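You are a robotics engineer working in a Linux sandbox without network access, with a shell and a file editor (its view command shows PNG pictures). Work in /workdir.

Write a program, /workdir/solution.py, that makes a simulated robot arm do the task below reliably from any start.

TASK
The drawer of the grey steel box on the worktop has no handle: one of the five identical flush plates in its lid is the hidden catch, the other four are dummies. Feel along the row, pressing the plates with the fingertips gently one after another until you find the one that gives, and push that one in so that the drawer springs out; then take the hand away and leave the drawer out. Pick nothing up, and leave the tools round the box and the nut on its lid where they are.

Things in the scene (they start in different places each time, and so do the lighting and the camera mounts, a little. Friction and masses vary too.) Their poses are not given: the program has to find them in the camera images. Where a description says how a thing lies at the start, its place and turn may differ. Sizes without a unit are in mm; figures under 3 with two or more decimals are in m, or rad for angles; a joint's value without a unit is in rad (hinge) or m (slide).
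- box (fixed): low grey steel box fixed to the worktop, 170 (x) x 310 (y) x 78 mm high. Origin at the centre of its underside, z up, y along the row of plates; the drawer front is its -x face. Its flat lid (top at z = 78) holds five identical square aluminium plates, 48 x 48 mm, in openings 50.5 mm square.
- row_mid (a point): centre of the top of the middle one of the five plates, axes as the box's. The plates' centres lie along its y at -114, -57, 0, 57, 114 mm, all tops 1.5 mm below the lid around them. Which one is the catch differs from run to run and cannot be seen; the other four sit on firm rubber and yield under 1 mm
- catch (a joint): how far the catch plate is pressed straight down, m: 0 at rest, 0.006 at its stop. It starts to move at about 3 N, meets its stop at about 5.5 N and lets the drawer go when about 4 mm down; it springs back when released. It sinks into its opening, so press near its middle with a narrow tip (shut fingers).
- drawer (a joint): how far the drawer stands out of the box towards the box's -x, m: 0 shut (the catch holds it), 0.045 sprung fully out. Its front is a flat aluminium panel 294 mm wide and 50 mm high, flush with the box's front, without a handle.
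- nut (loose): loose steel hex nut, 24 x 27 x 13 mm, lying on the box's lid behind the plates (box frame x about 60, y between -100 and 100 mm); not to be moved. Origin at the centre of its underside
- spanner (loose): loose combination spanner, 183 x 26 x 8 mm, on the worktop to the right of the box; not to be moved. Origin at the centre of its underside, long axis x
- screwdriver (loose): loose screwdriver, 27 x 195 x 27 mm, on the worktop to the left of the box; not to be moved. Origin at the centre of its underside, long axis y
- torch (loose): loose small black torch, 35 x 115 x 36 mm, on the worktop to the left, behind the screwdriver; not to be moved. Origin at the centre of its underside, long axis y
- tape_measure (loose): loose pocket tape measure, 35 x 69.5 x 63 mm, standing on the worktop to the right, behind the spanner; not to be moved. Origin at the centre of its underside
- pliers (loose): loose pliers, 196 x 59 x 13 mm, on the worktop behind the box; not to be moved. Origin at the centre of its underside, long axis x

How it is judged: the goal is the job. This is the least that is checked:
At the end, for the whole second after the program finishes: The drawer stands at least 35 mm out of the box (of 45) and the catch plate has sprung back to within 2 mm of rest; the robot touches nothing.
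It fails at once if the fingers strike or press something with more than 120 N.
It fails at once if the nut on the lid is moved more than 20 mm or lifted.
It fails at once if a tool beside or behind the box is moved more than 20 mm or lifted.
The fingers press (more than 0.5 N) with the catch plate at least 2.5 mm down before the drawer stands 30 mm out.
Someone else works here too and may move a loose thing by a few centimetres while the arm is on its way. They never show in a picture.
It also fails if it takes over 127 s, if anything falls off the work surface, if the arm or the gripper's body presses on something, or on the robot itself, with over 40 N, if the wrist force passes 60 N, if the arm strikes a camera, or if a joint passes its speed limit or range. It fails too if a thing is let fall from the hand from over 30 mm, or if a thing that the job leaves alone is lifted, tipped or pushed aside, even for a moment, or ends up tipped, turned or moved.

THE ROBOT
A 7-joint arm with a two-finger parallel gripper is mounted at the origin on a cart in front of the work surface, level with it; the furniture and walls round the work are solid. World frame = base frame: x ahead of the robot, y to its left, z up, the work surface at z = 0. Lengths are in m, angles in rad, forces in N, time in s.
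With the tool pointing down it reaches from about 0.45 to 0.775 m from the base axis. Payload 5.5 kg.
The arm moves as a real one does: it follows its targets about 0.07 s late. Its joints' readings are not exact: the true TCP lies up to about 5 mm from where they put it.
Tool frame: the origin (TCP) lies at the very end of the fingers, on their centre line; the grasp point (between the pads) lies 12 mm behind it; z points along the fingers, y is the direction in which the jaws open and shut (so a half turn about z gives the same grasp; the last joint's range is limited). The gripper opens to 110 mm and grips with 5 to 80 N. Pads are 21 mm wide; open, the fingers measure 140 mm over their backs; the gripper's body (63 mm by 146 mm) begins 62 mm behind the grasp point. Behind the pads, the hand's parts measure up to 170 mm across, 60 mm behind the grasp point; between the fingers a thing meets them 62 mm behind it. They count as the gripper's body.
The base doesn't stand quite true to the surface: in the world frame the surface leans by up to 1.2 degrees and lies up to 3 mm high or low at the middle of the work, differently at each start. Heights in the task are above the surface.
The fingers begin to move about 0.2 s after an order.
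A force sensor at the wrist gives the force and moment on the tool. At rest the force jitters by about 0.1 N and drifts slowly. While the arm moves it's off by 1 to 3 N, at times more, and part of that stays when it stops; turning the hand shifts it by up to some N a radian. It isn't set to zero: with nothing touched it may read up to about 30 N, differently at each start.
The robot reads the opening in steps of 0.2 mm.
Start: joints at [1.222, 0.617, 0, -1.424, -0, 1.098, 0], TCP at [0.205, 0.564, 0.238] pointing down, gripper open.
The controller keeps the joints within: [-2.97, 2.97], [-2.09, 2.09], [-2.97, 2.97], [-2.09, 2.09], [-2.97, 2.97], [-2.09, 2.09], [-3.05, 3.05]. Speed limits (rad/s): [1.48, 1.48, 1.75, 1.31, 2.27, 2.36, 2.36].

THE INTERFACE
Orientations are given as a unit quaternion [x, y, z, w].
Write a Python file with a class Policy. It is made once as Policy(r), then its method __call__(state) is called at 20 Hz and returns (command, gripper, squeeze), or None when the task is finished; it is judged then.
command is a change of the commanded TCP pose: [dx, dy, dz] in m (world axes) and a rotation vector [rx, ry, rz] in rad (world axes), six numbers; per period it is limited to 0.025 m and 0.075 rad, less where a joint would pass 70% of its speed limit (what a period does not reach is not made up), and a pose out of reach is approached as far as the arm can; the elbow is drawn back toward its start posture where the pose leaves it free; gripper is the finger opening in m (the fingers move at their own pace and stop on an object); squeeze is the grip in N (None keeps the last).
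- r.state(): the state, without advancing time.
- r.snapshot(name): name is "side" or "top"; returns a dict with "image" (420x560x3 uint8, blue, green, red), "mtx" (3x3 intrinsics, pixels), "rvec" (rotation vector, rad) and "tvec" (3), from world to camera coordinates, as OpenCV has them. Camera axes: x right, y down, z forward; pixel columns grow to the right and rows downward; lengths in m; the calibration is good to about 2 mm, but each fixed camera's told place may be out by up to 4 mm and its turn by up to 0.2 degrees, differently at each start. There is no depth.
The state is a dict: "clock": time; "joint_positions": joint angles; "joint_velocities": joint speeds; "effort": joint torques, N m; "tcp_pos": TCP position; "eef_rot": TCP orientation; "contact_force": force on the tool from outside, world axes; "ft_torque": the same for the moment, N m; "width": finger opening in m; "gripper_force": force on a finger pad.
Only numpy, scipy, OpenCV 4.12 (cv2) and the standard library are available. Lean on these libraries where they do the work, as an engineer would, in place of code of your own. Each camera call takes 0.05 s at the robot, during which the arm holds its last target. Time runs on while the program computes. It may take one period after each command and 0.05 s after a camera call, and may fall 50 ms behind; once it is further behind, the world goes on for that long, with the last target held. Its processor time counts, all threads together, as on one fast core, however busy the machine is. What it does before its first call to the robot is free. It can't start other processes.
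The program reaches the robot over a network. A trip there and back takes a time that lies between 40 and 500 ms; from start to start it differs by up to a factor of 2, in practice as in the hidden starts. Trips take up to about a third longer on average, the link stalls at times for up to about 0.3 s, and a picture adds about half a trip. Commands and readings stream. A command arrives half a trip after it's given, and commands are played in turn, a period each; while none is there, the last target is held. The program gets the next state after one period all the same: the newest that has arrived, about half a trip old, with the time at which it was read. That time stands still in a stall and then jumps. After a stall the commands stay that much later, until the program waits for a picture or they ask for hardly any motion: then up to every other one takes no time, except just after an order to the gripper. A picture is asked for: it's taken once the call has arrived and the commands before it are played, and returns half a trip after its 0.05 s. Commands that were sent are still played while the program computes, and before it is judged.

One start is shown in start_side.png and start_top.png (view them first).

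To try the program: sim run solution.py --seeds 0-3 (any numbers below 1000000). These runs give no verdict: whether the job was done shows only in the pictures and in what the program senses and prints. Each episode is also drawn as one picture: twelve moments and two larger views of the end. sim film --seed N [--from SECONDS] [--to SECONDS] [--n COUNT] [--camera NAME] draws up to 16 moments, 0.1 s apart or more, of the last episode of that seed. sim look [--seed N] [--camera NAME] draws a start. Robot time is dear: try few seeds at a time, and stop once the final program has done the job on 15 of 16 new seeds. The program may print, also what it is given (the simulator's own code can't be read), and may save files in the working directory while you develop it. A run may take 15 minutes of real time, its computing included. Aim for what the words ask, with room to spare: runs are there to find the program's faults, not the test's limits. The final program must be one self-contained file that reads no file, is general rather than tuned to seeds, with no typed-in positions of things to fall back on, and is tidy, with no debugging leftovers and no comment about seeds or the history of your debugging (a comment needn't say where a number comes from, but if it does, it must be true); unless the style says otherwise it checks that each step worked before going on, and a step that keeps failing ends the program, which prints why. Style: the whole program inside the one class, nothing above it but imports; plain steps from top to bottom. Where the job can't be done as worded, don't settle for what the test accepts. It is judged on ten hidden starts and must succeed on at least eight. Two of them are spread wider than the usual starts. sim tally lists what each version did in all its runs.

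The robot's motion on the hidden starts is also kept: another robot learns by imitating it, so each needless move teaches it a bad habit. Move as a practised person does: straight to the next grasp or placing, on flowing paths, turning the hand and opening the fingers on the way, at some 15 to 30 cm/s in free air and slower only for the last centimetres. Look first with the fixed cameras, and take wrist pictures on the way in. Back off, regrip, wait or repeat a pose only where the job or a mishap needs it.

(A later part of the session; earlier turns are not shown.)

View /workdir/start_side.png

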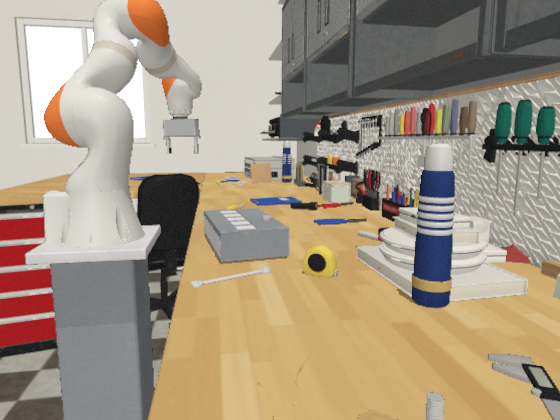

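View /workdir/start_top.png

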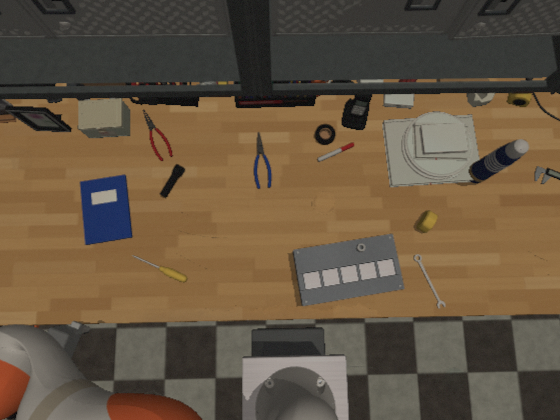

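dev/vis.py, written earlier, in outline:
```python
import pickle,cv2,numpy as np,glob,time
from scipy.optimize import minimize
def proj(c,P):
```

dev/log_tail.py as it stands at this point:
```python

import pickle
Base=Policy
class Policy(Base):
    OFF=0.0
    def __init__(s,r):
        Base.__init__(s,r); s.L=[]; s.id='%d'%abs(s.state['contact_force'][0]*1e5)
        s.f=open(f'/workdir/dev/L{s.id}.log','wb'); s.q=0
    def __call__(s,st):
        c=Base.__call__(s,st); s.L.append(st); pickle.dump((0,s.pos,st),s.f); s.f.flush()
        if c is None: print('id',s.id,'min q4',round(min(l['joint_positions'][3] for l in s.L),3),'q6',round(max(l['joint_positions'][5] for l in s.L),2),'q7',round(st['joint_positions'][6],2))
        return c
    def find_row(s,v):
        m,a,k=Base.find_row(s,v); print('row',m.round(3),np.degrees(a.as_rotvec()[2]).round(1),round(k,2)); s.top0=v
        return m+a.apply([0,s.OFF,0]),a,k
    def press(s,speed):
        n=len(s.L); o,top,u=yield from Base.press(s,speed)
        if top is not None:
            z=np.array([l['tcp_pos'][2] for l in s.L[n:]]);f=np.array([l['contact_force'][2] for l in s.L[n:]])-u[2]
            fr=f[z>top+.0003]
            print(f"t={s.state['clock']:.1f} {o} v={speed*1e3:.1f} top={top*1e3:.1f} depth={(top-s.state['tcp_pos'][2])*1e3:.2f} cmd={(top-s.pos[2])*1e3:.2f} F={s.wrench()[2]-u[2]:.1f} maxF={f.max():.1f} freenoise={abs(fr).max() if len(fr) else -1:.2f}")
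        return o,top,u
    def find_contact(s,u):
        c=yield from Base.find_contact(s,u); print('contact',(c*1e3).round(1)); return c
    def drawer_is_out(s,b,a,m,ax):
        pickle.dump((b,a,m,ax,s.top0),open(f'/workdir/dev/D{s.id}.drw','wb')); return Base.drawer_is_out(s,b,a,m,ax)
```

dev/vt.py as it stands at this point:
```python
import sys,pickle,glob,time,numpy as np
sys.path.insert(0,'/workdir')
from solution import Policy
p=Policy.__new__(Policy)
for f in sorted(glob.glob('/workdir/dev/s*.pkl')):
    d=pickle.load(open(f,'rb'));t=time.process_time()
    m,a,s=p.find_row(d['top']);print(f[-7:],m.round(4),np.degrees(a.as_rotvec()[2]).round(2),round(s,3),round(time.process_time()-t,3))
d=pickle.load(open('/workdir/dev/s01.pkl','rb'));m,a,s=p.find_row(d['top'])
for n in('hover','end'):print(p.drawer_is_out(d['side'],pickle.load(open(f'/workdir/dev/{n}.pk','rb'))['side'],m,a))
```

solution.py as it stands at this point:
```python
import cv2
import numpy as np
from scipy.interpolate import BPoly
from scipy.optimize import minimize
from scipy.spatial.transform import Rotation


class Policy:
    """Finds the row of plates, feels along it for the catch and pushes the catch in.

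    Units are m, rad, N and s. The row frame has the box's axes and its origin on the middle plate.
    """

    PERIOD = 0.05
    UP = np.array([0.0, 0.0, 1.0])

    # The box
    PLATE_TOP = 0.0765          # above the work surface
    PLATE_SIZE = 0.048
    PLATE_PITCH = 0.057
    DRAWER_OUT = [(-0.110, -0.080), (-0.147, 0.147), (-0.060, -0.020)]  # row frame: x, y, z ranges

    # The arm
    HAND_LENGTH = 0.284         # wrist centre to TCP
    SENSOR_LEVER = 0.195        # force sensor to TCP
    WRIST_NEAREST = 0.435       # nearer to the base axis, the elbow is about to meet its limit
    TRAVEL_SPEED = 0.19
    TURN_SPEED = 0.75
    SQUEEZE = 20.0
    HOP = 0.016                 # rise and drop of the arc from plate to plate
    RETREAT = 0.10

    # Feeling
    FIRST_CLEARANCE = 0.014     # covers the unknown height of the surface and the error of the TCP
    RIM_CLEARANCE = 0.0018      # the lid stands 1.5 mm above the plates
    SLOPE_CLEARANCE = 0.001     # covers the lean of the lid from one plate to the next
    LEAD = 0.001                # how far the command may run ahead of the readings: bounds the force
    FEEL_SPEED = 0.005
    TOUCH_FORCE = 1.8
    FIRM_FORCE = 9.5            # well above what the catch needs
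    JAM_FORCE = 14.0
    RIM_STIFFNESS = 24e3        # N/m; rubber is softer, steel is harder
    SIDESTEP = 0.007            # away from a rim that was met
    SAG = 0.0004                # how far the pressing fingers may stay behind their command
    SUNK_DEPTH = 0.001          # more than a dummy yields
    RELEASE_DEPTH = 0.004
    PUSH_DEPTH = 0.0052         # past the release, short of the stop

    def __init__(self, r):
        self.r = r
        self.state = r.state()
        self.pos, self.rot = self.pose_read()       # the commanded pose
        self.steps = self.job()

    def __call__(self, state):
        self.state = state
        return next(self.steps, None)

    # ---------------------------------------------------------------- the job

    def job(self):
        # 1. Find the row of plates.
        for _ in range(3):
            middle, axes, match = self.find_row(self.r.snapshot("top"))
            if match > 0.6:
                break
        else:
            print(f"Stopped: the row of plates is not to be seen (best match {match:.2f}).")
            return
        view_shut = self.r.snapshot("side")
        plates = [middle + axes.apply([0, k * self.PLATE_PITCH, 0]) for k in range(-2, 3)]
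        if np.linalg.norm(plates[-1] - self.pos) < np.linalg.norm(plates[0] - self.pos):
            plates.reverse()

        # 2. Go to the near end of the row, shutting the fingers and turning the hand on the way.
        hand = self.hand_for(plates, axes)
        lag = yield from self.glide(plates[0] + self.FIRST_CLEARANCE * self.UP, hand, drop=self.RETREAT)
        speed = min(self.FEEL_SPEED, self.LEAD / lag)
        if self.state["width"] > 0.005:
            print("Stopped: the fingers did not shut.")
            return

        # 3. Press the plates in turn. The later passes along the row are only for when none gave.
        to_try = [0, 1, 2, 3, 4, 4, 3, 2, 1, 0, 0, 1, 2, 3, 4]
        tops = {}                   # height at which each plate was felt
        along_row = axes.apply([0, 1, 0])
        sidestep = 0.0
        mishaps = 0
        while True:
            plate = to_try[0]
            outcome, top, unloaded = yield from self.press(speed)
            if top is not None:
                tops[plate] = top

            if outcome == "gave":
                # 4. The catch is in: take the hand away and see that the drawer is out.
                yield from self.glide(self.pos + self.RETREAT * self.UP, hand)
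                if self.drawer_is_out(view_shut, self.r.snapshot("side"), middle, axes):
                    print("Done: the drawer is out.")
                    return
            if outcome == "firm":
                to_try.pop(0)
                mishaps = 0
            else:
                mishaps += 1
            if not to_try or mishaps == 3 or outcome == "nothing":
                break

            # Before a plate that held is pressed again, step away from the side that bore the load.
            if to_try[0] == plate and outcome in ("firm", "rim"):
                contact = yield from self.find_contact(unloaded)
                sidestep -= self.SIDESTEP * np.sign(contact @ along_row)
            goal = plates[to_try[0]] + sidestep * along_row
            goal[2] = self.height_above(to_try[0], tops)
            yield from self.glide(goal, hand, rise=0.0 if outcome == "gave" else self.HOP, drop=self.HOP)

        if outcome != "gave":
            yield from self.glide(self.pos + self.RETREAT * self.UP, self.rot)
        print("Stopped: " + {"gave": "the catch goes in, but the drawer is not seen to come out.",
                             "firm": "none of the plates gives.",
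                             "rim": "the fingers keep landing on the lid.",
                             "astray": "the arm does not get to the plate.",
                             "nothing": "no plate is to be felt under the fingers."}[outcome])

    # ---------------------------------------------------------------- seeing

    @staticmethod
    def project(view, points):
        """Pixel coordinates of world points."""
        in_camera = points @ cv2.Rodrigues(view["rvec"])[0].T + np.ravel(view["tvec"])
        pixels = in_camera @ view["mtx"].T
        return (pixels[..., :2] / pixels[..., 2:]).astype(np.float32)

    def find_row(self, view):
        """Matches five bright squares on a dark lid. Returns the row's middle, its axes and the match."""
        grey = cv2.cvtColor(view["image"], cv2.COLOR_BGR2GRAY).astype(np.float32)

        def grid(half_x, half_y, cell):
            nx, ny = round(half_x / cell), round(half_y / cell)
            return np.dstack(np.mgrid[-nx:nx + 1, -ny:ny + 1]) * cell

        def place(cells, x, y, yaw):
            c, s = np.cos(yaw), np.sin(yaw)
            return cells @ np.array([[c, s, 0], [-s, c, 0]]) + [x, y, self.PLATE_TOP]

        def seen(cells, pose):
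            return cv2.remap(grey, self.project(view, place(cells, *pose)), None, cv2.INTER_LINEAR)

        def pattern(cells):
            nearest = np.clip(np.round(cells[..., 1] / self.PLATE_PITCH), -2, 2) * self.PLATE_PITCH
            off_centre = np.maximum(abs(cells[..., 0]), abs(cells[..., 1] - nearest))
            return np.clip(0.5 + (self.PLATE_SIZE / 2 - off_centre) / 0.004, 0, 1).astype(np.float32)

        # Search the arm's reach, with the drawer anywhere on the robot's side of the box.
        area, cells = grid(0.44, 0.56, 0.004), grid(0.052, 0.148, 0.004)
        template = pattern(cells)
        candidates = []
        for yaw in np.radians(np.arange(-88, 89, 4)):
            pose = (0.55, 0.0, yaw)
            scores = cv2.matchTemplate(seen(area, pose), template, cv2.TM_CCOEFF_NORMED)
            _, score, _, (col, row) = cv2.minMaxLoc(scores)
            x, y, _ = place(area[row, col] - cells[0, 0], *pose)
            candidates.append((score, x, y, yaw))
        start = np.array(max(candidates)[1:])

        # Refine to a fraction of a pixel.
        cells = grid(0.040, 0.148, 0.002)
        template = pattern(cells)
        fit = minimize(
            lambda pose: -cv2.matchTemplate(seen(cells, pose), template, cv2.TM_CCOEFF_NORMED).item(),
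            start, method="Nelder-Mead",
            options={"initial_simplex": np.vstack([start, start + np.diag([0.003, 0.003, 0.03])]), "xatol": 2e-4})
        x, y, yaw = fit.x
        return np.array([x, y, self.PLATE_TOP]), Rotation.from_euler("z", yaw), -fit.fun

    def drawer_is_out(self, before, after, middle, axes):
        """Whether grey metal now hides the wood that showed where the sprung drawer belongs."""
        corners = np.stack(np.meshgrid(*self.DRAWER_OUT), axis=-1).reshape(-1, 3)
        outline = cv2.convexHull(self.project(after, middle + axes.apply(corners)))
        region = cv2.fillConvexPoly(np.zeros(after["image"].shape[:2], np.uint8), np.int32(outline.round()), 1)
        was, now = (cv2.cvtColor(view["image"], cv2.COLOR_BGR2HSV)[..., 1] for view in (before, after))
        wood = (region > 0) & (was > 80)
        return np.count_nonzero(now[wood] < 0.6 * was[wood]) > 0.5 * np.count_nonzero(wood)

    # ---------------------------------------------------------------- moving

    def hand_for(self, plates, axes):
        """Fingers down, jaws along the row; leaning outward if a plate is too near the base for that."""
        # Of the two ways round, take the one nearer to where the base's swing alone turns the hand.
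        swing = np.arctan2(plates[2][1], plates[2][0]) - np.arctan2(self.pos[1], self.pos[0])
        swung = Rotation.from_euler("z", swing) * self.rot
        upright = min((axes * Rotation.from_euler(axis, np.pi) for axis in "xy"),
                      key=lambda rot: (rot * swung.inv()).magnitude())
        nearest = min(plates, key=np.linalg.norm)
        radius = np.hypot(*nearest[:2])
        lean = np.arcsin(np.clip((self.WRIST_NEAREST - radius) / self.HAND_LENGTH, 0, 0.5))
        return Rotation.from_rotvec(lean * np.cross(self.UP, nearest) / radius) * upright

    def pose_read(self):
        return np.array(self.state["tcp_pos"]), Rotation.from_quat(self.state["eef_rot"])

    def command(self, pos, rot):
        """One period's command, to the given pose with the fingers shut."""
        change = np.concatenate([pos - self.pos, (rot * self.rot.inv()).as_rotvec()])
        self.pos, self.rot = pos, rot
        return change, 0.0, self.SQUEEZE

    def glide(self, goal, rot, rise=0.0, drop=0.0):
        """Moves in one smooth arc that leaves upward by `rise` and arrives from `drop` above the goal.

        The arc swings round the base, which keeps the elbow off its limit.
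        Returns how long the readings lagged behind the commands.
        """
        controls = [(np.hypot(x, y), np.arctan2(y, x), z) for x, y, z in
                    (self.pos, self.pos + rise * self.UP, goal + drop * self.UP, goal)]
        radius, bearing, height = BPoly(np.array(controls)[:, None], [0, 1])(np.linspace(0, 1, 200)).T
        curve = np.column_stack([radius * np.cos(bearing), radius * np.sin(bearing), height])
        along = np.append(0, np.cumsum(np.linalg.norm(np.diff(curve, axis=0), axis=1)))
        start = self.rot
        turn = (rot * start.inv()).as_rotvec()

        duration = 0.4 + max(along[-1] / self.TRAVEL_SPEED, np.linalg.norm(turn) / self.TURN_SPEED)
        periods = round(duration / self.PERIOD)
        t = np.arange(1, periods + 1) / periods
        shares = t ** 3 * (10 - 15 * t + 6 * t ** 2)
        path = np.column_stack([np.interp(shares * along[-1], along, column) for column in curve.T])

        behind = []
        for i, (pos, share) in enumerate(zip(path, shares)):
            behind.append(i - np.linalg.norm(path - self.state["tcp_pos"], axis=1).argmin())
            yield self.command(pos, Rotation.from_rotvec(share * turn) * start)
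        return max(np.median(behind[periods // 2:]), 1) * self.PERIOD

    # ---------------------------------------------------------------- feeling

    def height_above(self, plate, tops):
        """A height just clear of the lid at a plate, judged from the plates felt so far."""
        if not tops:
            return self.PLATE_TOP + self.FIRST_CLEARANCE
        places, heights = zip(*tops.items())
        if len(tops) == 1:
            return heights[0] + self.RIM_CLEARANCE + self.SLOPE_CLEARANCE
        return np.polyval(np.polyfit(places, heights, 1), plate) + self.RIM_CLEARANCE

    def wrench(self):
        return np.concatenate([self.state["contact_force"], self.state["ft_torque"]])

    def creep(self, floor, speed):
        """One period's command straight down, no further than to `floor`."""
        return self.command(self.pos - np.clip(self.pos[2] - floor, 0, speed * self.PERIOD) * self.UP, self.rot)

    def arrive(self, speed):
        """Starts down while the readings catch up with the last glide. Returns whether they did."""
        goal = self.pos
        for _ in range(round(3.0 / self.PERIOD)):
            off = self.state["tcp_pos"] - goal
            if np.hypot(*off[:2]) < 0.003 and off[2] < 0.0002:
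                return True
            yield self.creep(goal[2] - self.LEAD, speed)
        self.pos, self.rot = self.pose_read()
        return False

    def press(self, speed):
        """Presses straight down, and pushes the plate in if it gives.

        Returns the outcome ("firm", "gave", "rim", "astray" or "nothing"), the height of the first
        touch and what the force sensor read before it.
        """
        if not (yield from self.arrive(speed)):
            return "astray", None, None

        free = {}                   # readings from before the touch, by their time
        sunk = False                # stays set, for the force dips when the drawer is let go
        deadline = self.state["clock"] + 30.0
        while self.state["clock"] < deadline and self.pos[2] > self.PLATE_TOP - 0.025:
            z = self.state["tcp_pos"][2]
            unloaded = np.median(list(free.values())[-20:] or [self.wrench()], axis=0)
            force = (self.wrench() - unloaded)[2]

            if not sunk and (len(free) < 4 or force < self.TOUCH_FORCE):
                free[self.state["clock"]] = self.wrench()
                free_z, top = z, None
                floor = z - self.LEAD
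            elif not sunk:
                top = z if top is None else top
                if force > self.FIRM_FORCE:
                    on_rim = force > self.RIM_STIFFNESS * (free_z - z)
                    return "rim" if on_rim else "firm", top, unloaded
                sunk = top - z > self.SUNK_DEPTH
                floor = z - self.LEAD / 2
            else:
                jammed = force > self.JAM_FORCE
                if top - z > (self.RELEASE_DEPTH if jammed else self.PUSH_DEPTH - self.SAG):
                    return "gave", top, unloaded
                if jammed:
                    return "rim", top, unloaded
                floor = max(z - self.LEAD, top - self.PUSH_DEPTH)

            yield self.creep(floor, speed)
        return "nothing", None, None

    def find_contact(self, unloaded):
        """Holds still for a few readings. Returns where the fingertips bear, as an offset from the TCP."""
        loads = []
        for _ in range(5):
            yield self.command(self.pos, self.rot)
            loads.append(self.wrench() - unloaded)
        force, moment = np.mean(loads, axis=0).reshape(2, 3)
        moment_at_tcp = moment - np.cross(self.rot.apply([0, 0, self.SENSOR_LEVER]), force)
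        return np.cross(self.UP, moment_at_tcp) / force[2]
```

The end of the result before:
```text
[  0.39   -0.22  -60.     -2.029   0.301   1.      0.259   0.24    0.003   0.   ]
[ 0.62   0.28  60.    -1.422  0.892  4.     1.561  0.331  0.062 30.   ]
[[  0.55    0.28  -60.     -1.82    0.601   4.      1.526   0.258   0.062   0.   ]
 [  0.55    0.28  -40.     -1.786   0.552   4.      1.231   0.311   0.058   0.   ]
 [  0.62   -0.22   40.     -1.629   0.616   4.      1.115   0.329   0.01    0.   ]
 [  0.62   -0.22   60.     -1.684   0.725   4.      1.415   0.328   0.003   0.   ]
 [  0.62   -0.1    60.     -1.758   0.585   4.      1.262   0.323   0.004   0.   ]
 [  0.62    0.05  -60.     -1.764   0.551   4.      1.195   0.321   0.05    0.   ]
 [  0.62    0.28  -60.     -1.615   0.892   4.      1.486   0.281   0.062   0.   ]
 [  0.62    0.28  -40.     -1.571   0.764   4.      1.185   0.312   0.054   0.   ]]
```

```bash
cd /workdir; sed -i 's/duration = 0.4 + /duration = 0.45 + /' solution.py
python3 - <<'E'
s=open('/workdir/dev/log_tail.py').read()
s=s.replace("n=len(s.L); o,top","o,top").replace("        if top is not None:\n","        n=s.n\n        if top is None: print(o)\n        else:\n")
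s+='''    def arrive(s,v):
        k=yield from Base.arrive(s,v); s.n=len(s.L); return k
'''
open('/workdir/dev/log_tail.py','w').write(s)
E
cat solution.py dev/log_tail.py > dev/logged.py
sed 's/OFF=0.0/OFF=0.015/' dev/logged.py > dev/offp.py
sed 's/plates\[-1\] - self.pos) < /plates[-1] - self.pos) > /; s/return Base.drawer_is_out(s,b,a,m,ax)/s.q+=1; return s.q>1 and Base.drawer_is_out(s,b,a,m,ax)/' dev/logged.py > dev/rev.py
echo PLUS; sim run dev/offp.py --seeds 3; echo REV; sim run dev/rev.py --seeds 11
```

```text
PLUS
seed 3: ran (37.12 s, 0.18 s of it while the program computed)
  peaks (forces smoothed over 0.04 s; joint_speed as a share of its limit): {'wrist_N': 14.13, 'joint_speed': 0.3}
  printed:
    row [ 0.436 -0.041  0.076] -0.6 0.95
    t=14.0 firm v=2.0 top=73.7 depth=0.61 cmd=1.00 F=10.4 maxF=8.8 freenoise=0.71
    t=17.1 firm v=2.0 top=73.5 depth=0.51 cmd=0.91 F=9.6 maxF=8.3 freenoise=1.03
    t=19.6 firm v=2.0 top=73.4 depth=0.75 cmd=1.24 F=9.8 maxF=9.4 freenoise=0.47
    t=22.5 firm v=2.0 top=73.3 depth=0.87 cmd=1.29 F=9.9 maxF=9.5 freenoise=0.48
    t=25.5 firm v=2.0 top=73.1 depth=0.96 cmd=1.37 F=10.2 maxF=8.9 freenoise=0.22
    contact [ 2.9  9.3 -0. ]
    t=28.5 firm v=2.0 top=72.4 depth=0.67 cmd=1.08 F=10.8 maxF=9.4 freenoise=0.56
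    t=34.1 gave v=2.0 top=72.4 depth=4.84 cmd=5.20 F=4.2 maxF=6.0 freenoise=0.55
    Done: the drawer is out.
    id 799744 min q4 -2.018 q6 1.1 q7 -0.19
seed 3 drawn, picture: /workdir/pics/film_31_3.png
1 run
REV
seed 11: ran (34.93 s, 0.19 s of it while the program computed)
  peaks (forces smoothed over 0.04 s; joint_speed as a share of its limit): {'wrist_N': 12.44, 'joint_speed': 0.33}
  printed:
    row [ 0.446 -0.034  0.076] -40.4 0.96
    t=13.8 firm v=2.0 top=77.1 depth=0.76 cmd=1.20 F=9.6 maxF=9.1 freenoise=0.70
    t=16.8 firm v=2.0 top=77.2 depth=0.70 cmd=1.14 F=9.5 maxF=8.8 freenoise=0.34
    t=19.4 firm v=2.0 top=77.4 depth=0.75 cmd=1.24 F=9.6 maxF=9.4 freenoise=0.38
    t=24.8 gave v=2.0 top=77.8 depth=4.87 cmd=5.20 F=4.4 maxF=6.1 freenoise=0.59
    t=31.9 gave v=2.0 top=77.7 depth=4.86 cmd=5.20 F=4.7 maxF=4.6 freenoise=0.57
    Done: the drawer is out.
    id 1324729 min q4 -2.024 q6 1.1 q7 0.67
seed 11 drawn, picture: /workdir/pics/film_32_11.png
1 run
```

```bash
cd /workdir; python3 - <<'E'
s=open('solution.py').read()
s=s.replace("SUNK_DEPTH = 0.001  ","SUNK_DEPTH = 0.0013 ")
s=s.replace('''                    return "rim", top, unloaded
''','''                    return "rim" if top - z > 2 * self.SUNK_DEPTH else "firm", top, unloaded
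''')
s=s.replace('''        lag = yield from self.glide(plates[0] + self.FIRST_CLEARANCE * self.UP, hand, drop=self.RETREAT)
''','''        edge_below_tcp = abs(hand.inv().apply(self.UP)[:2]) @ self.TIP_HALF_SIZE
        goal = plates[0] + (self.FIRST_CLEARANCE + edge_below_tcp) * self.UP
        lag = yield from self.glide(goal, hand, drop=self.RETREAT)
''')
s=s.replace('''        if not tops:
            return self.PLATE_TOP + self.FIRST_CLEARANCE
''','')
s=s.replace('''            goal = plates[to_try[0]] + sidestep * along_row
            goal[2] = self.height_above(to_try[0], tops)
''','''            if tops:
                goal = plates[to_try[0]] + sidestep * along_row
                goal[2] = self.height_above(to_try[0], tops)
''')
s=s.replace("    SENSOR_LEVER","    TIP_HALF_SIZE = (0.0105, 0.015)     # of the shut fingers, in tool x and y\n    SENSOR_LEVER",1)
open('solution.py','w').write(s)
E
cat solution.py dev/log_tail.py > dev/logged.py
sed 's/WRIST_NEAREST = 0.435/WRIST_NEAREST = 0.495/' dev/logged.py > dev/lean.py
sim run dev/lean.py --seeds 11;  sed 's/WRIST_NEAREST = 0.435/WRIST_NEAREST = 0.53/' dev/logged.py > dev/lean.py
sim run dev/lean.py --seeds 3; sim run dev/logged.py --seeds 20-23
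```

```text
seed 11: ran (23.72 s, 0.19 s of it while the program computed)
  peaks (forces smoothed over 0.04 s; joint_speed as a share of its limit): {'wrist_N': 10.6, 'joint_speed': 0.33}
  printed:
    row [ 0.446 -0.034  0.076] -40.4 0.96
    t=14.2 firm v=2.0 top=81.0 depth=0.84 cmd=1.30 F=9.6 maxF=9.1 freenoise=0.65
    t=20.6 gave v=2.0 top=80.9 depth=4.84 cmd=5.20 F=4.2 maxF=6.4 freenoise=0.38
    Done: the drawer is out.
    id 1324729 min q4 -1.564 q6 1.28 q7 0.64
seed 11 drawn, picture: /workdir/pics/film_33_11.png
1 run
seed 3: ran (29.52 s, 0.18 s of it while the program computed)
  peaks (forces smoothed over 0.04 s; joint_speed as a share of its limit): {'wrist_N': 12.31, 'joint_speed': 0.32}
  printed:
    row [ 0.436 -0.041  0.076] -0.6 0.95
    t=14.6 firm v=2.0 top=77.4 depth=0.70 cmd=1.17 F=9.6 maxF=9.4 freenoise=0.74
    t=18.0 firm v=2.0 top=77.0 depth=0.70 cmd=1.20 F=9.5 maxF=9.5 freenoise=0.38
    t=20.9 firm v=2.0 top=76.6 depth=0.74 cmd=1.20 F=10.0 maxF=9.4 freenoise=0.76
    t=26.5 gave v=2.0 top=76.5 depth=4.85 cmd=5.20 F=4.5 maxF=6.1 freenoise=0.79
    Done: the drawer is out.
    id 799744 min q4 -1.737 q6 1.15 q7 -0.14
seed 3 drawn, picture: /workdir/pics/film_34_3.png
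1 run
seed 20: ran (24.03 s, 0.17 s of it while the program computed)
  peaks (forces smoothed over 0.04 s; joint_speed as a share of its limit): {'wrist_N': 13.0, 'joint_speed': 0.3}
  printed:
    row [ 0.513 -0.043  0.076] -9.2 0.96
    t=12.4 firm v=1.8 top=78.9 depth=0.59 cmd=0.96 F=9.6 maxF=7.8 freenoise=0.54
    t=15.4 firm v=1.8 top=79.5 depth=0.60 cmd=1.09 F=9.7 maxF=9.4 freenoise=0.29
    t=21.0 gave v=1.8 top=80.1 depth=4.80 cmd=5.20 F=4.6 maxF=6.3 freenoise=0.18
    Done: the drawer is out.
    id 1887609 min q4 -1.786 q6 1.1 q7 0.08
seed 21: ran (20.6 s, 0.14 s of it while the program computed)
  peaks (forces smoothed over 0.04 s; joint_speed as a share of its limit): {'wrist_N': 6.63, 'joint_speed': 0.31}
  printed:
    row [ 0.578 -0.044  0.076] 1.4 0.93
    t=17.2 gave v=1.5 top=81.0 depth=4.89 cmd=5.20 F=4.8 maxF=6.3 freenoise=0.49
    Done: the drawer is out.
    id 1085534 min q4 -1.574 q6 1.1 q7 0.1
seed 22: ran (31.97 s, 0.15 s of it while the program computed)
  peaks (forces smoothed over 0.04 s; joint_speed as a share of its limit): {'wrist_N': 12.85, 'joint_speed': 0.31}
  printed:
    row [ 0.494 -0.038  0.076] 12.0 0.87
    t=14.2 firm v=1.8 top=78.0 depth=0.57 cmd=1.00 F=9.7 maxF=8.7 freenoise=0.38
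    t=17.3 firm v=1.8 top=78.2 depth=0.61 cmd=1.04 F=10.4 maxF=9.3 freenoise=0.26
    t=20.0 firm v=1.8 top=78.6 depth=0.59 cmd=1.00 F=9.7 maxF=8.6 freenoise=0.30
    t=22.7 firm v=1.8 top=78.8 depth=0.58 cmd=1.00 F=10.0 maxF=8.9 freenoise=0.34
    t=28.8 gave v=1.8 top=79.4 depth=4.91 cmd=5.20 F=4.1 maxF=6.1 freenoise=0.24
    Done: the drawer is out.
    id 732722 min q4 -1.903 q6 1.1 q7 -0.49
seed 23: ran (27.69 s, 0.16 s of it while the program computed)
  peaks (forces smoothed over 0.04 s; joint_speed as a share of its limit): {'wrist_N': 13.24, 'joint_speed': 0.28}
  printed:
    row [0.462 0.054 0.076] -17.3 0.98
    t=14.3 firm v=1.7 top=80.0 depth=0.63 cmd=1.07 F=9.7 maxF=9.2 freenoise=0.52
    t=17.7 firm v=1.7 top=80.3 depth=0.56 cmd=0.99 F=9.8 maxF=8.9 freenoise=0.27
    t=24.3 gave v=1.7 top=80.8 depth=4.81 cmd=5.20 F=4.3 maxF=6.2 freenoise=0.40
    Done: the drawer is out.
    id 2306387 min q4 -1.927 q6 1.1 q7 0.41
seed 20 drawn, picture: /workdir/pics/film_38_20.png
seed 21 drawn, picture: /workdir/pics/film_38_21.png
seed 22 drawn, picture: /workdir/pics/film_38_22.png
seed 23 drawn, picture: /workdir/pics/film_38_23.png
4 run
```

```bash
cd /workdir; sim look --seed 100 --camera top; for s in $(seq 101 139); do sim look --seed $s --camera top >/dev/null; done; ls pics | grep -v film | head -3
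cat > dev/vt2.py <<'E'
import sys,pickle,glob,numpy as np,cv2
sys.path.insert(0,'/workdir')
from solution import Policy
p=Policy.__new__(Policy)
ims=[]
for f in sorted(glob.glob('/workdir/dev/D*.drw')):
    b,a,m,ax,t=pickle.load(open(f,'rb'))
    corners=np.stack(np.meshgrid(*p.DRAWER_OUT),-1).reshape(-1,3)
    o=cv2.convexHull(p.project(a,m+ax.apply(corners)));reg=cv2.fillConvexPoly(np.zeros((420,560),np.uint8),np.int32(o.round()),1)
    was,now=(cv2.cvtColor(v['image'],cv2.COLOR_BGR2HSV)[...,1] for v in(b,a));w=(reg>0)&(was>80)
    print(f[13:],np.degrees(ax.as_rotvec()[2]).round(),reg.sum(),w.sum(),np.median(was[w]),(now[w]<.6*was[w]).mean().round(2))
    for v in(b,a):
        im=cv2.resize(v['image'][170:300,170:370],None,fx=2.2,fy=2.2,interpolation=cv2.INTER_CUBIC);cv2.polylines(im,[np.int32((o-[170,170]+.5)*2.2)],True,(0,0,255));ims.append(im)
while len(ims)%4:ims.append(ims[0]*0)
cv2.imwrite('/workdir/dev/h.png',np.vstack([np.hstack(ims[i:i+4]) for i in range(0,len(ims),4)]))
c=pickle.load(open('/workdir/dev/s00.pkl','rb'))['top']
R=[]
for f in sorted(glob.glob('/workdir/pics/look*')):
    im=cv2.imread(f)
    if im.shape[:2]!=(420,560):print(im.shape);continue
    m,a,s=p.find_row({**c,'image':im});R.append((s,*m[:2],np.degrees(a.as_rotvec()[2]),f[14:]))
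for r in sorted(R)[:8]:print(r)
print(len(R),np.array([r[:4] for r in R]).min(0),np.array([r[:4] for r in R]).max(0))
E
python3 dev/vt2.py
```

View /workdir/dev/h.png

```text
picture: /workdir/pics/look_1.png
look_1.png
look_10.png
look_11.png
D1085534.drw 1.0 547 308 109.0 0.85
D1324729.drw -40.0 1043 182 109.0 0.93
D1887609.drw -9.0 488 462 124.0 0.85
D1988189.drw 19.0 783 366 119.0 0.9
D2306387.drw -17.0 565 220 115.0 0.95
D254892.drw -5.0 416 416 120.0 0.86
D391617.drw 6.0 397 245 121.0 0.9
D566781.drw 11.0 513 240 115.0 0.85
D65687.drw -38.0 1091 162 108.0 1.0
D732722.drw 12.0 714 377 116.0 0.86
D799744.drw -1.0 407 407 109.0 0.73
D879455.drw -23.0 600 197 111.0 0.98
(np.float64(0.6069284081459045), np.float64(0.3958275925928805), np.float64(-0.41904882712957553), np.float64(-1.9706927807202077), 'look_7.png')
(np.float64(0.7216522097587585), np.float64(0.4088022255328969), np.float64(-0.04805372683530411), np.float64(23.35948316282465), 'look_12.png')
(np.float64(0.7634781002998352), np.float64(0.4786002023633518), np.float64(0.0731534252818638), np.float64(20.61991406183871), 'look_33.png')
(np.float64(0.788070023059845), np.float64(0.5425491681809451), np.float64(0.11099218323316482), np.float64(-7.481705547901768), 'look_15.png')
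(np.float64(0.8128340244293213), np.float64(0.508161012268548), np.float64(0.13241402459291307), np.float64(-4.393168186423423), 'look_6.png')
(np.float64(0.830325722694397), np.float64(0.5253484888548356), np.float64(-0.035446615013748024), np.float64(-13.219619595585188), 'look_32.png')
(np.float64(0.8373250961303711), np.float64(0.5538681644393381), np.float64(-0.10317804176033804), np.float64(-22.29728505640563), 'look_2.png')
(np.float64(0.8413820862770081), np.float64(0.5214810528267861), np.float64(0.05313868990096713), np.float64(4.777200101082662), 'look_19.png')
40 [  0.60692841   0.39582759  -0.41904883 -28.77292525] [ 0.95744383  0.60465741  0.13241402 36.61213411]
```

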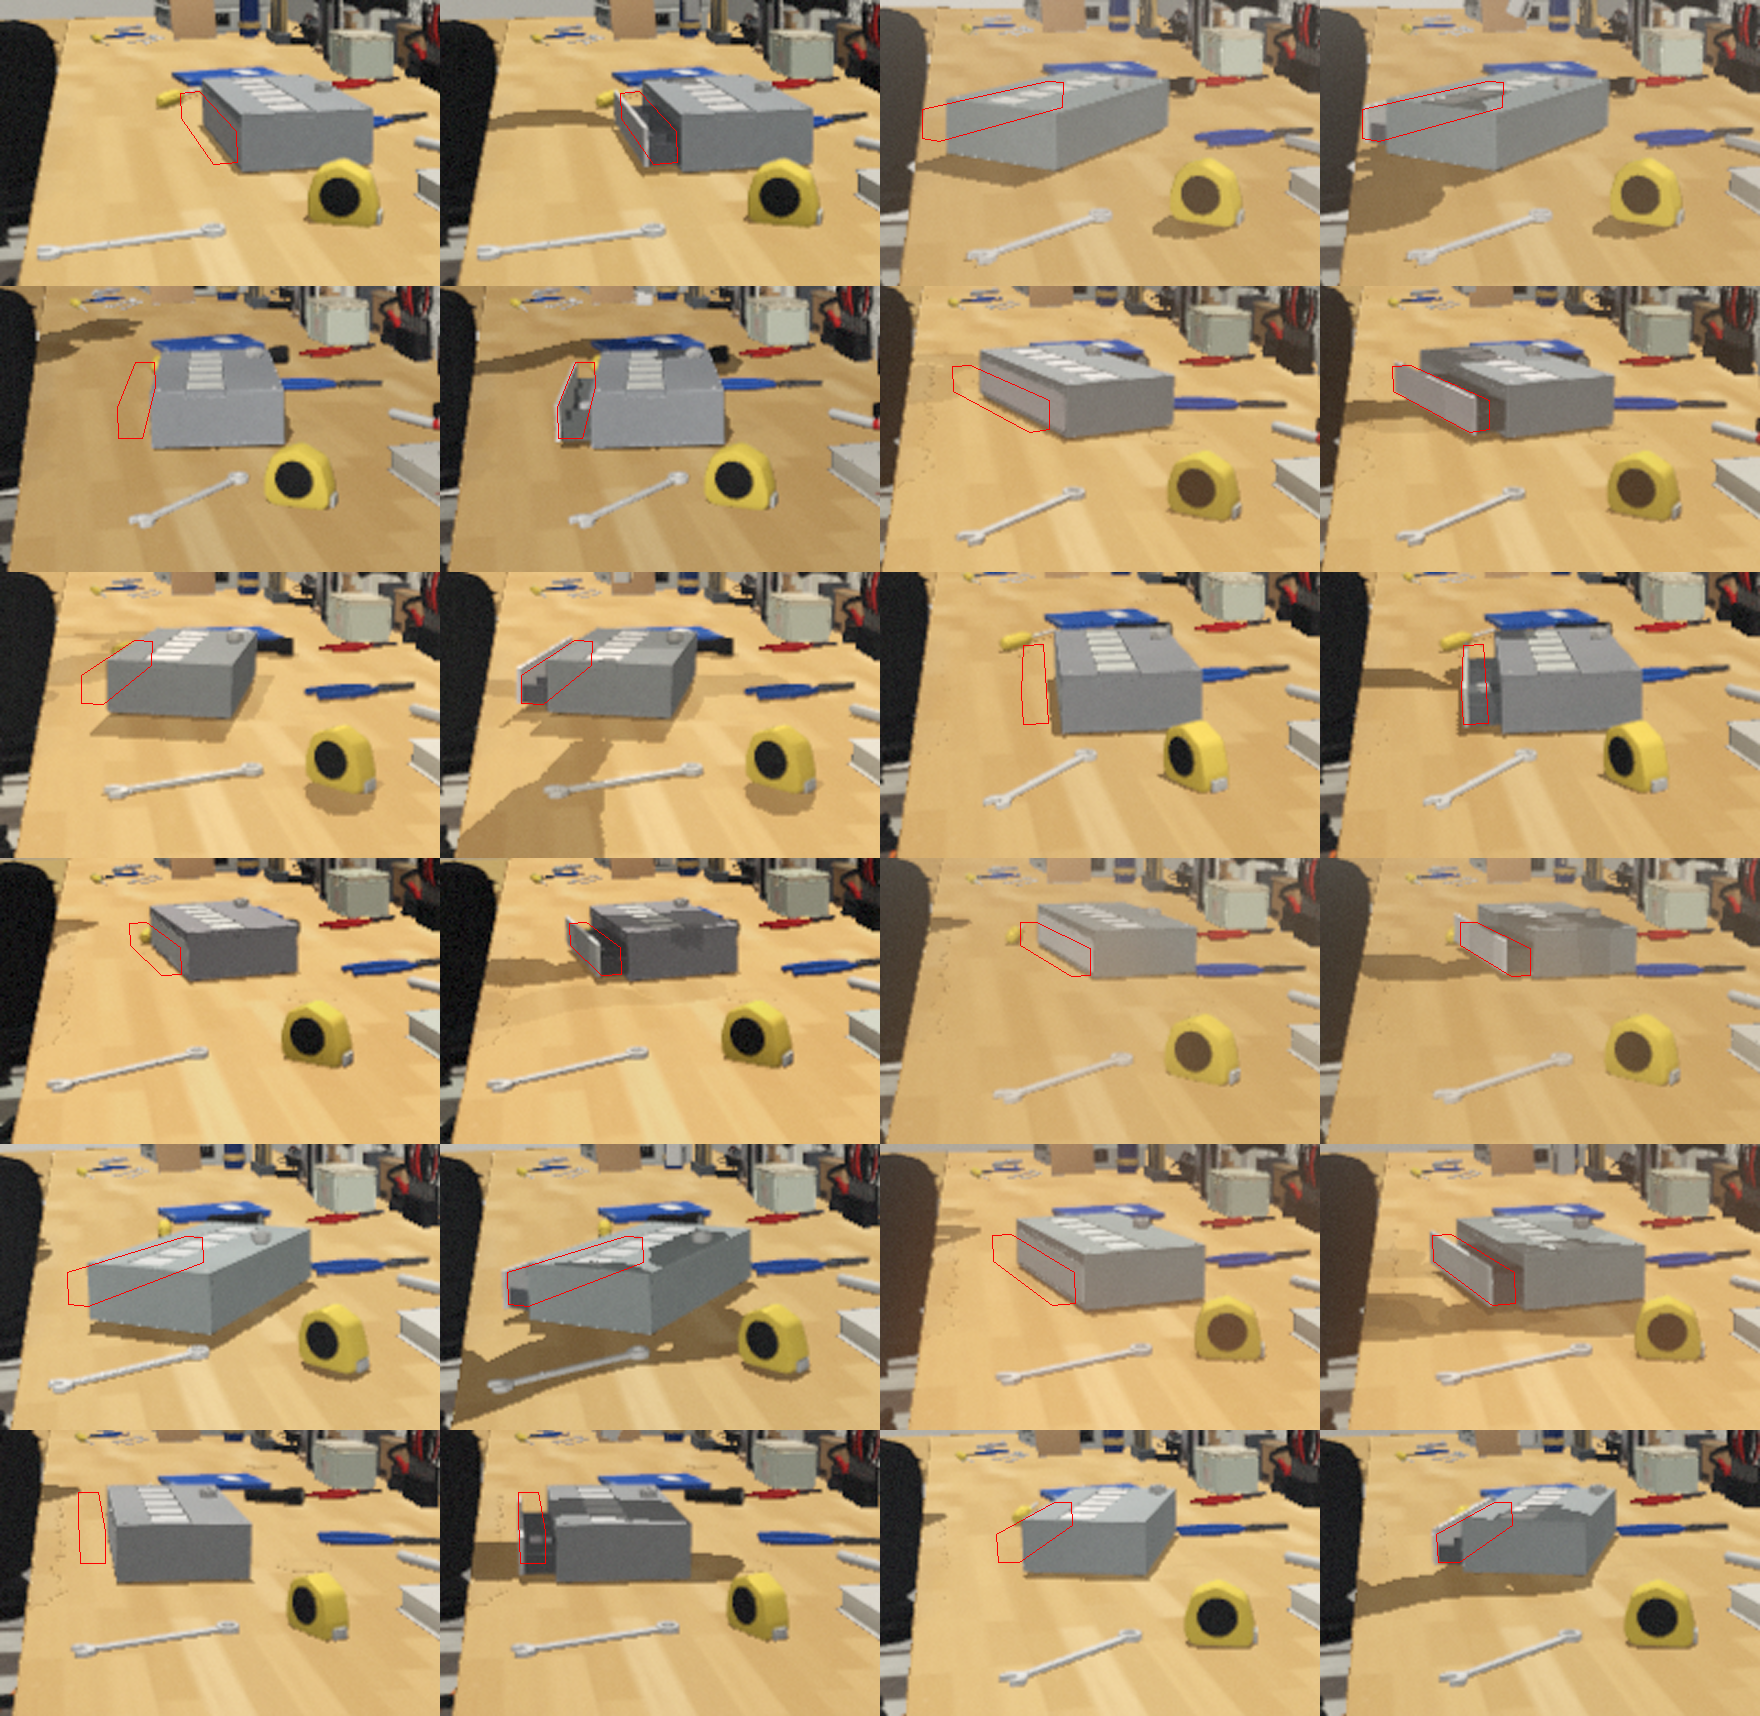

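```bash
cd /workdir; python3 -c "
import cv2,numpy as np
I=[cv2.resize(cv2.imread(f'pics/look_{k}.png')[140:340,180:480],None,fx=3,fy=3,interpolation=cv2.INTER_CUBIC) for k in (7,12,33,15)]
cv2.imwrite('dev/h.png',np.vstack([np.hstack(I[:2]),np.hstack(I[2:])]))"
```

View /workdir/dev/h.png

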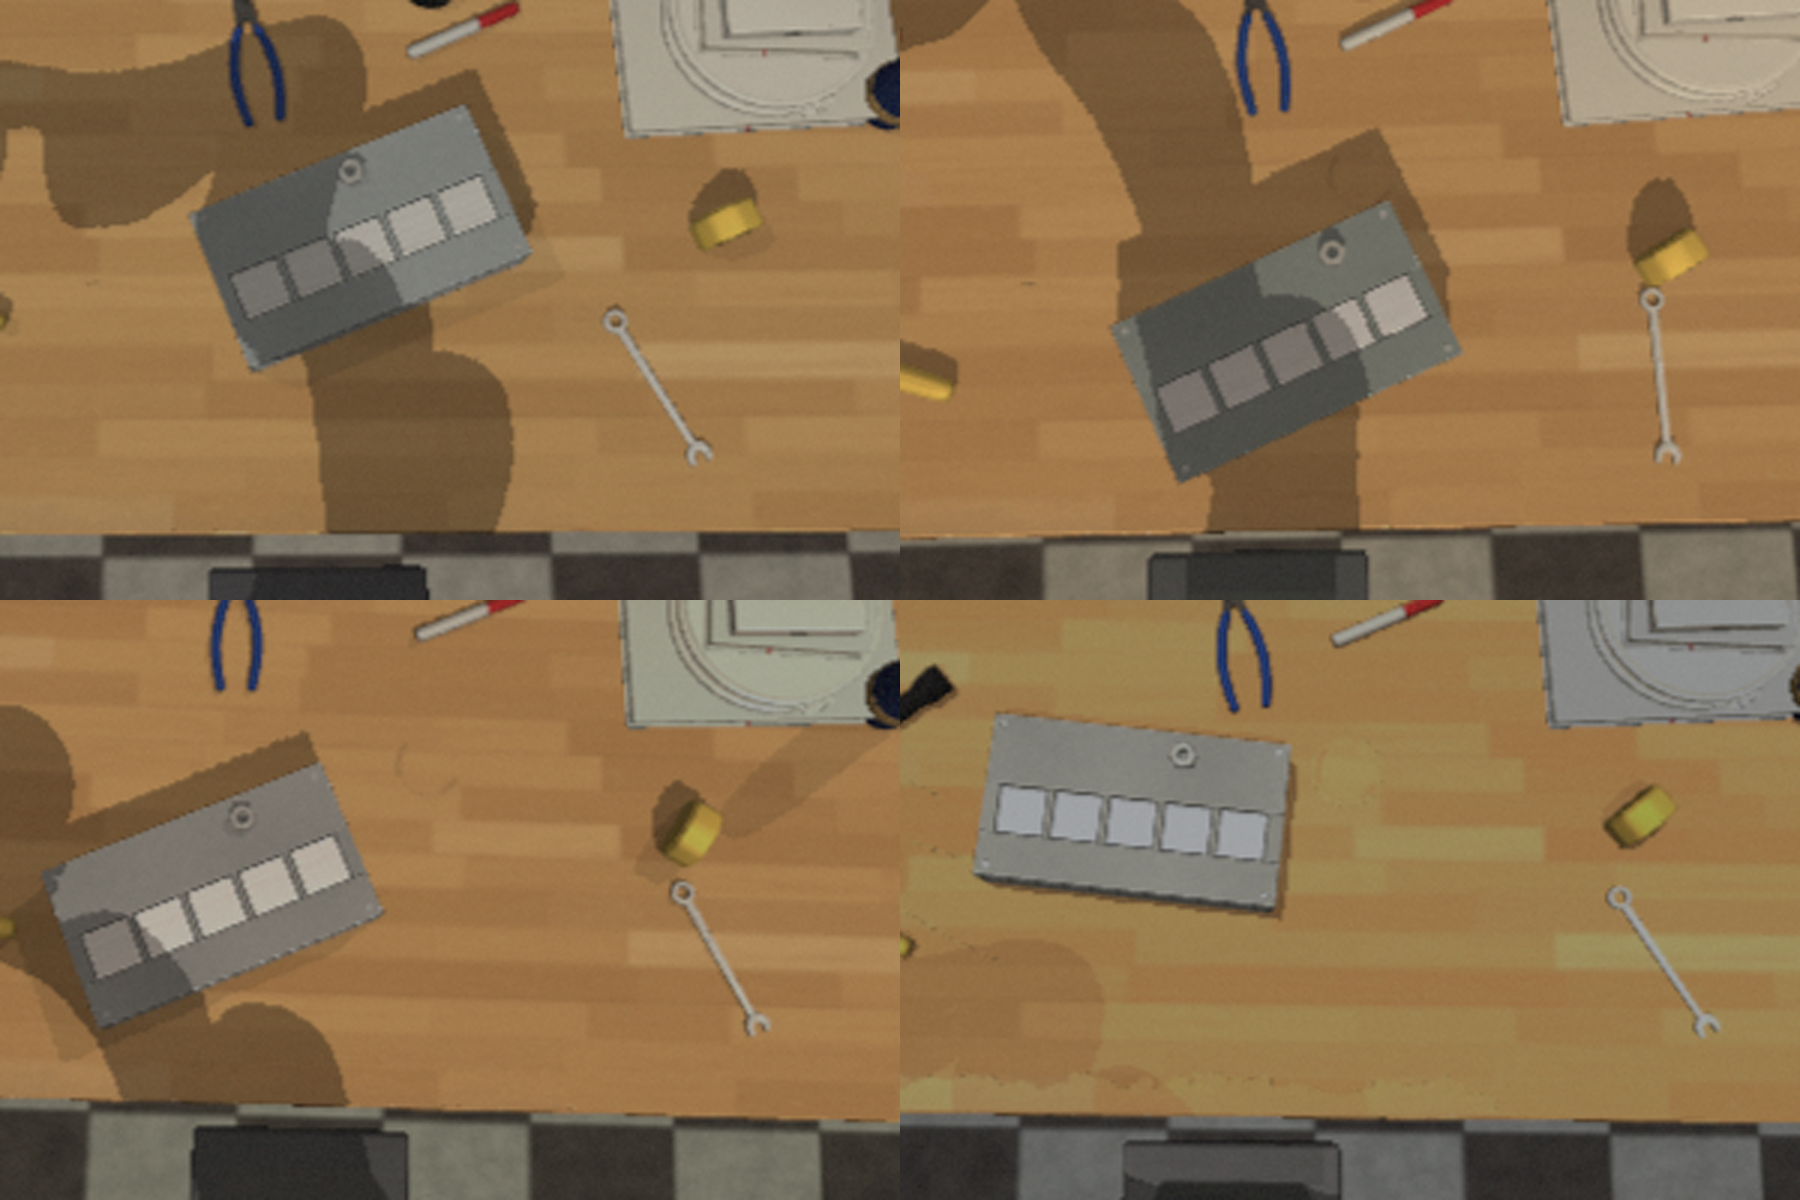

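```bash
cd /workdir; for s in $(seq 140 199); do sim look --seed $s --camera top >/dev/null; done
python3 - <<'E'
s=open('solution.py').read()
a=s.index("    def find_row");b=s.index("    def drawer_is_out")
s=s[:a]+'''    def find_row(self, view):
        """Matches five bright squares on a grey lid. Returns the row's middle, its axes and the match."""

        def grid(half_x, half_y, cell):
            nx, ny = round(half_x / cell), round(half_y / cell)
            return np.dstack(np.mgrid[-nx:nx + 1, -ny:ny + 1]) * cell

        def place(cells, x, y, yaw):
            c, s = np.cos(yaw), np.sin(yaw)
            return cells @ np.array([[c, s, 0], [-s, c, 0]]) + [x, y, self.PLATE_TOP]

        def seen(image, cells, pose):
            return cv2.remap(image, self.project(view, place(cells, *pose)), None, cv2.INTER_LINEAR)

        def edges(log_brightness, cell):
            """Local contrast, which is the same in light and in shadow."""
            return np.tanh((log_brightness - cv2.GaussianBlur(log_brightness, None, 0.006 / cell)) / 0.1)

        def plate_pattern(cells, cell):
            nearest = np.clip(np.round(cells[..., 1] / self.PLATE_PITCH), -2, 2) * self.PLATE_PITCH
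            off_centre = np.maximum(abs(cells[..., 0]), abs(cells[..., 1] - nearest))
            on_plate = np.clip(0.5 + (self.PLATE_SIZE / 2 - off_centre) / 0.004, 0, 1)
            return edges(np.float32(0.4 * on_plate), cell)

        def match(image, template):
            return cv2.matchTemplate(image, template, cv2.TM_CCOEFF_NORMED)

        brightness = np.log1p(np.float32(cv2.cvtColor(view["image"], cv2.COLOR_BGR2GRAY)))
        greyness = -np.float32(cv2.cvtColor(view["image"], cv2.COLOR_BGR2HSV)[..., 1])

        # Search the arm's reach, with the drawer anywhere on the robot's side of the box.
        cell = 0.004
        area, cells = grid(0.46, 0.56, cell), grid(0.120, 0.176, cell)
        lid = np.float32((abs(cells - self.LID_CENTRE) < self.LID_HALF_SIZE).all(axis=-1))
        plates = plate_pattern(cells, cell)
        candidates = []
        for yaw in np.radians(np.arange(-87, 88, 3)):
            pose = (0.55, 0.0, yaw)
            scores = (match(edges(seen(brightness, area, pose), cell), plates)
                      + match(seen(greyness, area, pose), lid))
            _, score, _, (col, row) = cv2.minMaxLoc(scores)
            x, y, _ = place(area[row, col] - cells[0, 0], *pose)
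            candidates.append((score, x, y, yaw))
        start = np.array(max(candidates)[1:])

        # Refine on the plates alone, to a fraction of a pixel.
        cell = 0.002
        cells = grid(0.040, 0.148, cell)
        plates = plate_pattern(cells, cell)
        simplex = np.vstack([start, start + np.diag([0.003, 0.003, 0.03])])
        fit = minimize(lambda pose: -match(edges(seen(brightness, cells, pose), cell), plates).item(),
                       start, method="Nelder-Mead", options={"initial_simplex": simplex, "xatol": 2e-4})
        x, y, yaw = fit.x
        return np.array([x, y, self.PLATE_TOP]), Rotation.from_euler("z", yaw), -fit.fun

'''+s[b:]
s=s.replace("    DRAWER_OUT","    LID_CENTRE = (0.015, 0.0)   # row frame\n    LID_HALF_SIZE = (0.085, 0.155)\n    DRAWER_OUT",1)
s=s.replace("> 0.5 * np.count_nonzero(wood)","> 0.4 * np.count_nonzero(wood)")
open('solution.py','w').write(s)
E
cat > dev/vt3.py <<'E'
import sys,pickle,glob,numpy as np,cv2,time
sys.path.insert(0,'/workdir/dev')
from vis import patch
src=open('/workdir/solution.py').read().replace("            _, score, _, (col","            self.S.append((scores,place(area[:scores.shape[0],:scores.shape[1]]-cells[0,0],*pose)))\n            _, score, _, (col")
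exec(src);p=Policy.__new__(Policy)
c=pickle.load(open('/workdir/dev/s00.pkl','rb'))['top']
V=[(f[14:],{**c,'image':cv2.imread(f)}) for f in sorted(glob.glob('/workdir/pics/look*'))]+[(f[13:],pickle.load(open(f,'rb'))['top']) for f in sorted(glob.glob('/workdir/dev/s*.pkl'))]
R=[]
for n,v in V:
    p.S=[];m,a,s=p.find_row(v)
    b=max(S.max() for S,P in p.S);d=lambda P:np.linalg.norm(P-m,axis=-1)
    b2=max(S[d(P)>.03].max() for S,P in p.S);b3=max(S[d(P)>.15].max() for S,P in p.S)
    y=a.as_rotvec()[2];im=patch(v,v['image'],m[0],m[1],y,np.arange(.11,-.11,-.001),np.arange(.17,-.17,-.001),.0765)
    for k in range(-2,3):cv2.drawMarker(im,(170+57*k,110),(0,0,255),0,10)
    R.append((round(s,2),round(b,2),round(b2,2),round(b3,2),n,im))
    if 'pkl' in n:print(n,m.round(4),np.degrees(y).round(2),round(s,2))
R.sort(key=lambda r:r[0])
for r in R[:10]:print(r[:5])
print(len(R),'min margin',min(r[1]-r[2] for r in R),min(r[1]-r[3] for r in R))
cv2.imwrite('/workdir/dev/h.png',np.vstack([np.hstack([r[5] for r in R[i:i+4]]) for i in range(0,16,4)]))
exec(open('/workdir/solution.py').read());p=Policy.__new__(Policy);t=time.process_time();p.find_row(c);print(time.process_time()-t)
im=c['image'].copy();im[180:260,260:380]=im[230:310,120:240];print('no box',p.find_row({**c,'image':im})[2])
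E
python3 dev/vt3.py
```

View /workdir/dev/h.png

```text
s00.pkl [ 0.5176 -0.0841  0.0765] -5.0 0.84
s01.pkl [0.529  0.0406 0.0765] -22.89 0.9
s02.pkl [ 0.4363 -0.0408  0.0765] -0.41 0.86
s03.pkl [ 0.4895 -0.1037  0.0765] -37.57 0.84
s04.pkl [0.5249 0.1632 0.0765] 5.83 0.79
s05.pkl [0.4888 0.0508 0.0765] 18.47 0.69
s06.pkl [0.5109 0.0438 0.0765] -29.63 0.81
s07.pkl [ 0.5195 -0.0513  0.0765] -4.46 0.71
s08.pkl [0.4492 0.1292 0.0765] -3.95 0.78
s09.pkl [0.5497 0.033  0.0765] 29.68 0.81
s10.pkl [ 0.4465 -0.0342  0.0765] -40.5 0.88
s11.pkl [0.5593 0.2086 0.0765] 10.58 0.9
(np.float64(0.47), np.float32(1.28), np.float32(0.97), np.float32(0.65), 'look_86.png')
(np.float64(0.51), np.float32(1.23), np.float32(0.91), np.float32(0.65), 'look_15.png')
(np.float64(0.52), np.float32(1.22), np.float32(0.94), np.float32(0.69), 'look_2.png')
(np.float64(0.52), np.float32(1.26), np.float32(0.95), np.float32(0.66), 'look_6.png')
(np.float64(0.54), np.float32(1.26), np.float32(0.94), np.float32(0.65), 'look_32.png')
(np.float64(0.54), np.float32(1.31), np.float32(0.97), np.float32(0.67), 'look_61.png')
(np.float64(0.56), np.float32(1.31), np.float32(0.98), np.float32(0.67), 'look_19.png')
(np.float64(0.57), np.float32(1.37), np.float32(1.02), np.float32(0.67), 'look_14.png')
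(np.float64(0.57), np.float32(1.25), np.float32(0.91), np.float32(0.65), 'look_91.png')
(np.float64(0.59), np.float32(1.34), np.float32(1.01), np.float32(0.68), 'look_46.png')
112 min margin 0.24000001 0.53000003
0.4362544799999881
no box 0.08093655109405518
```

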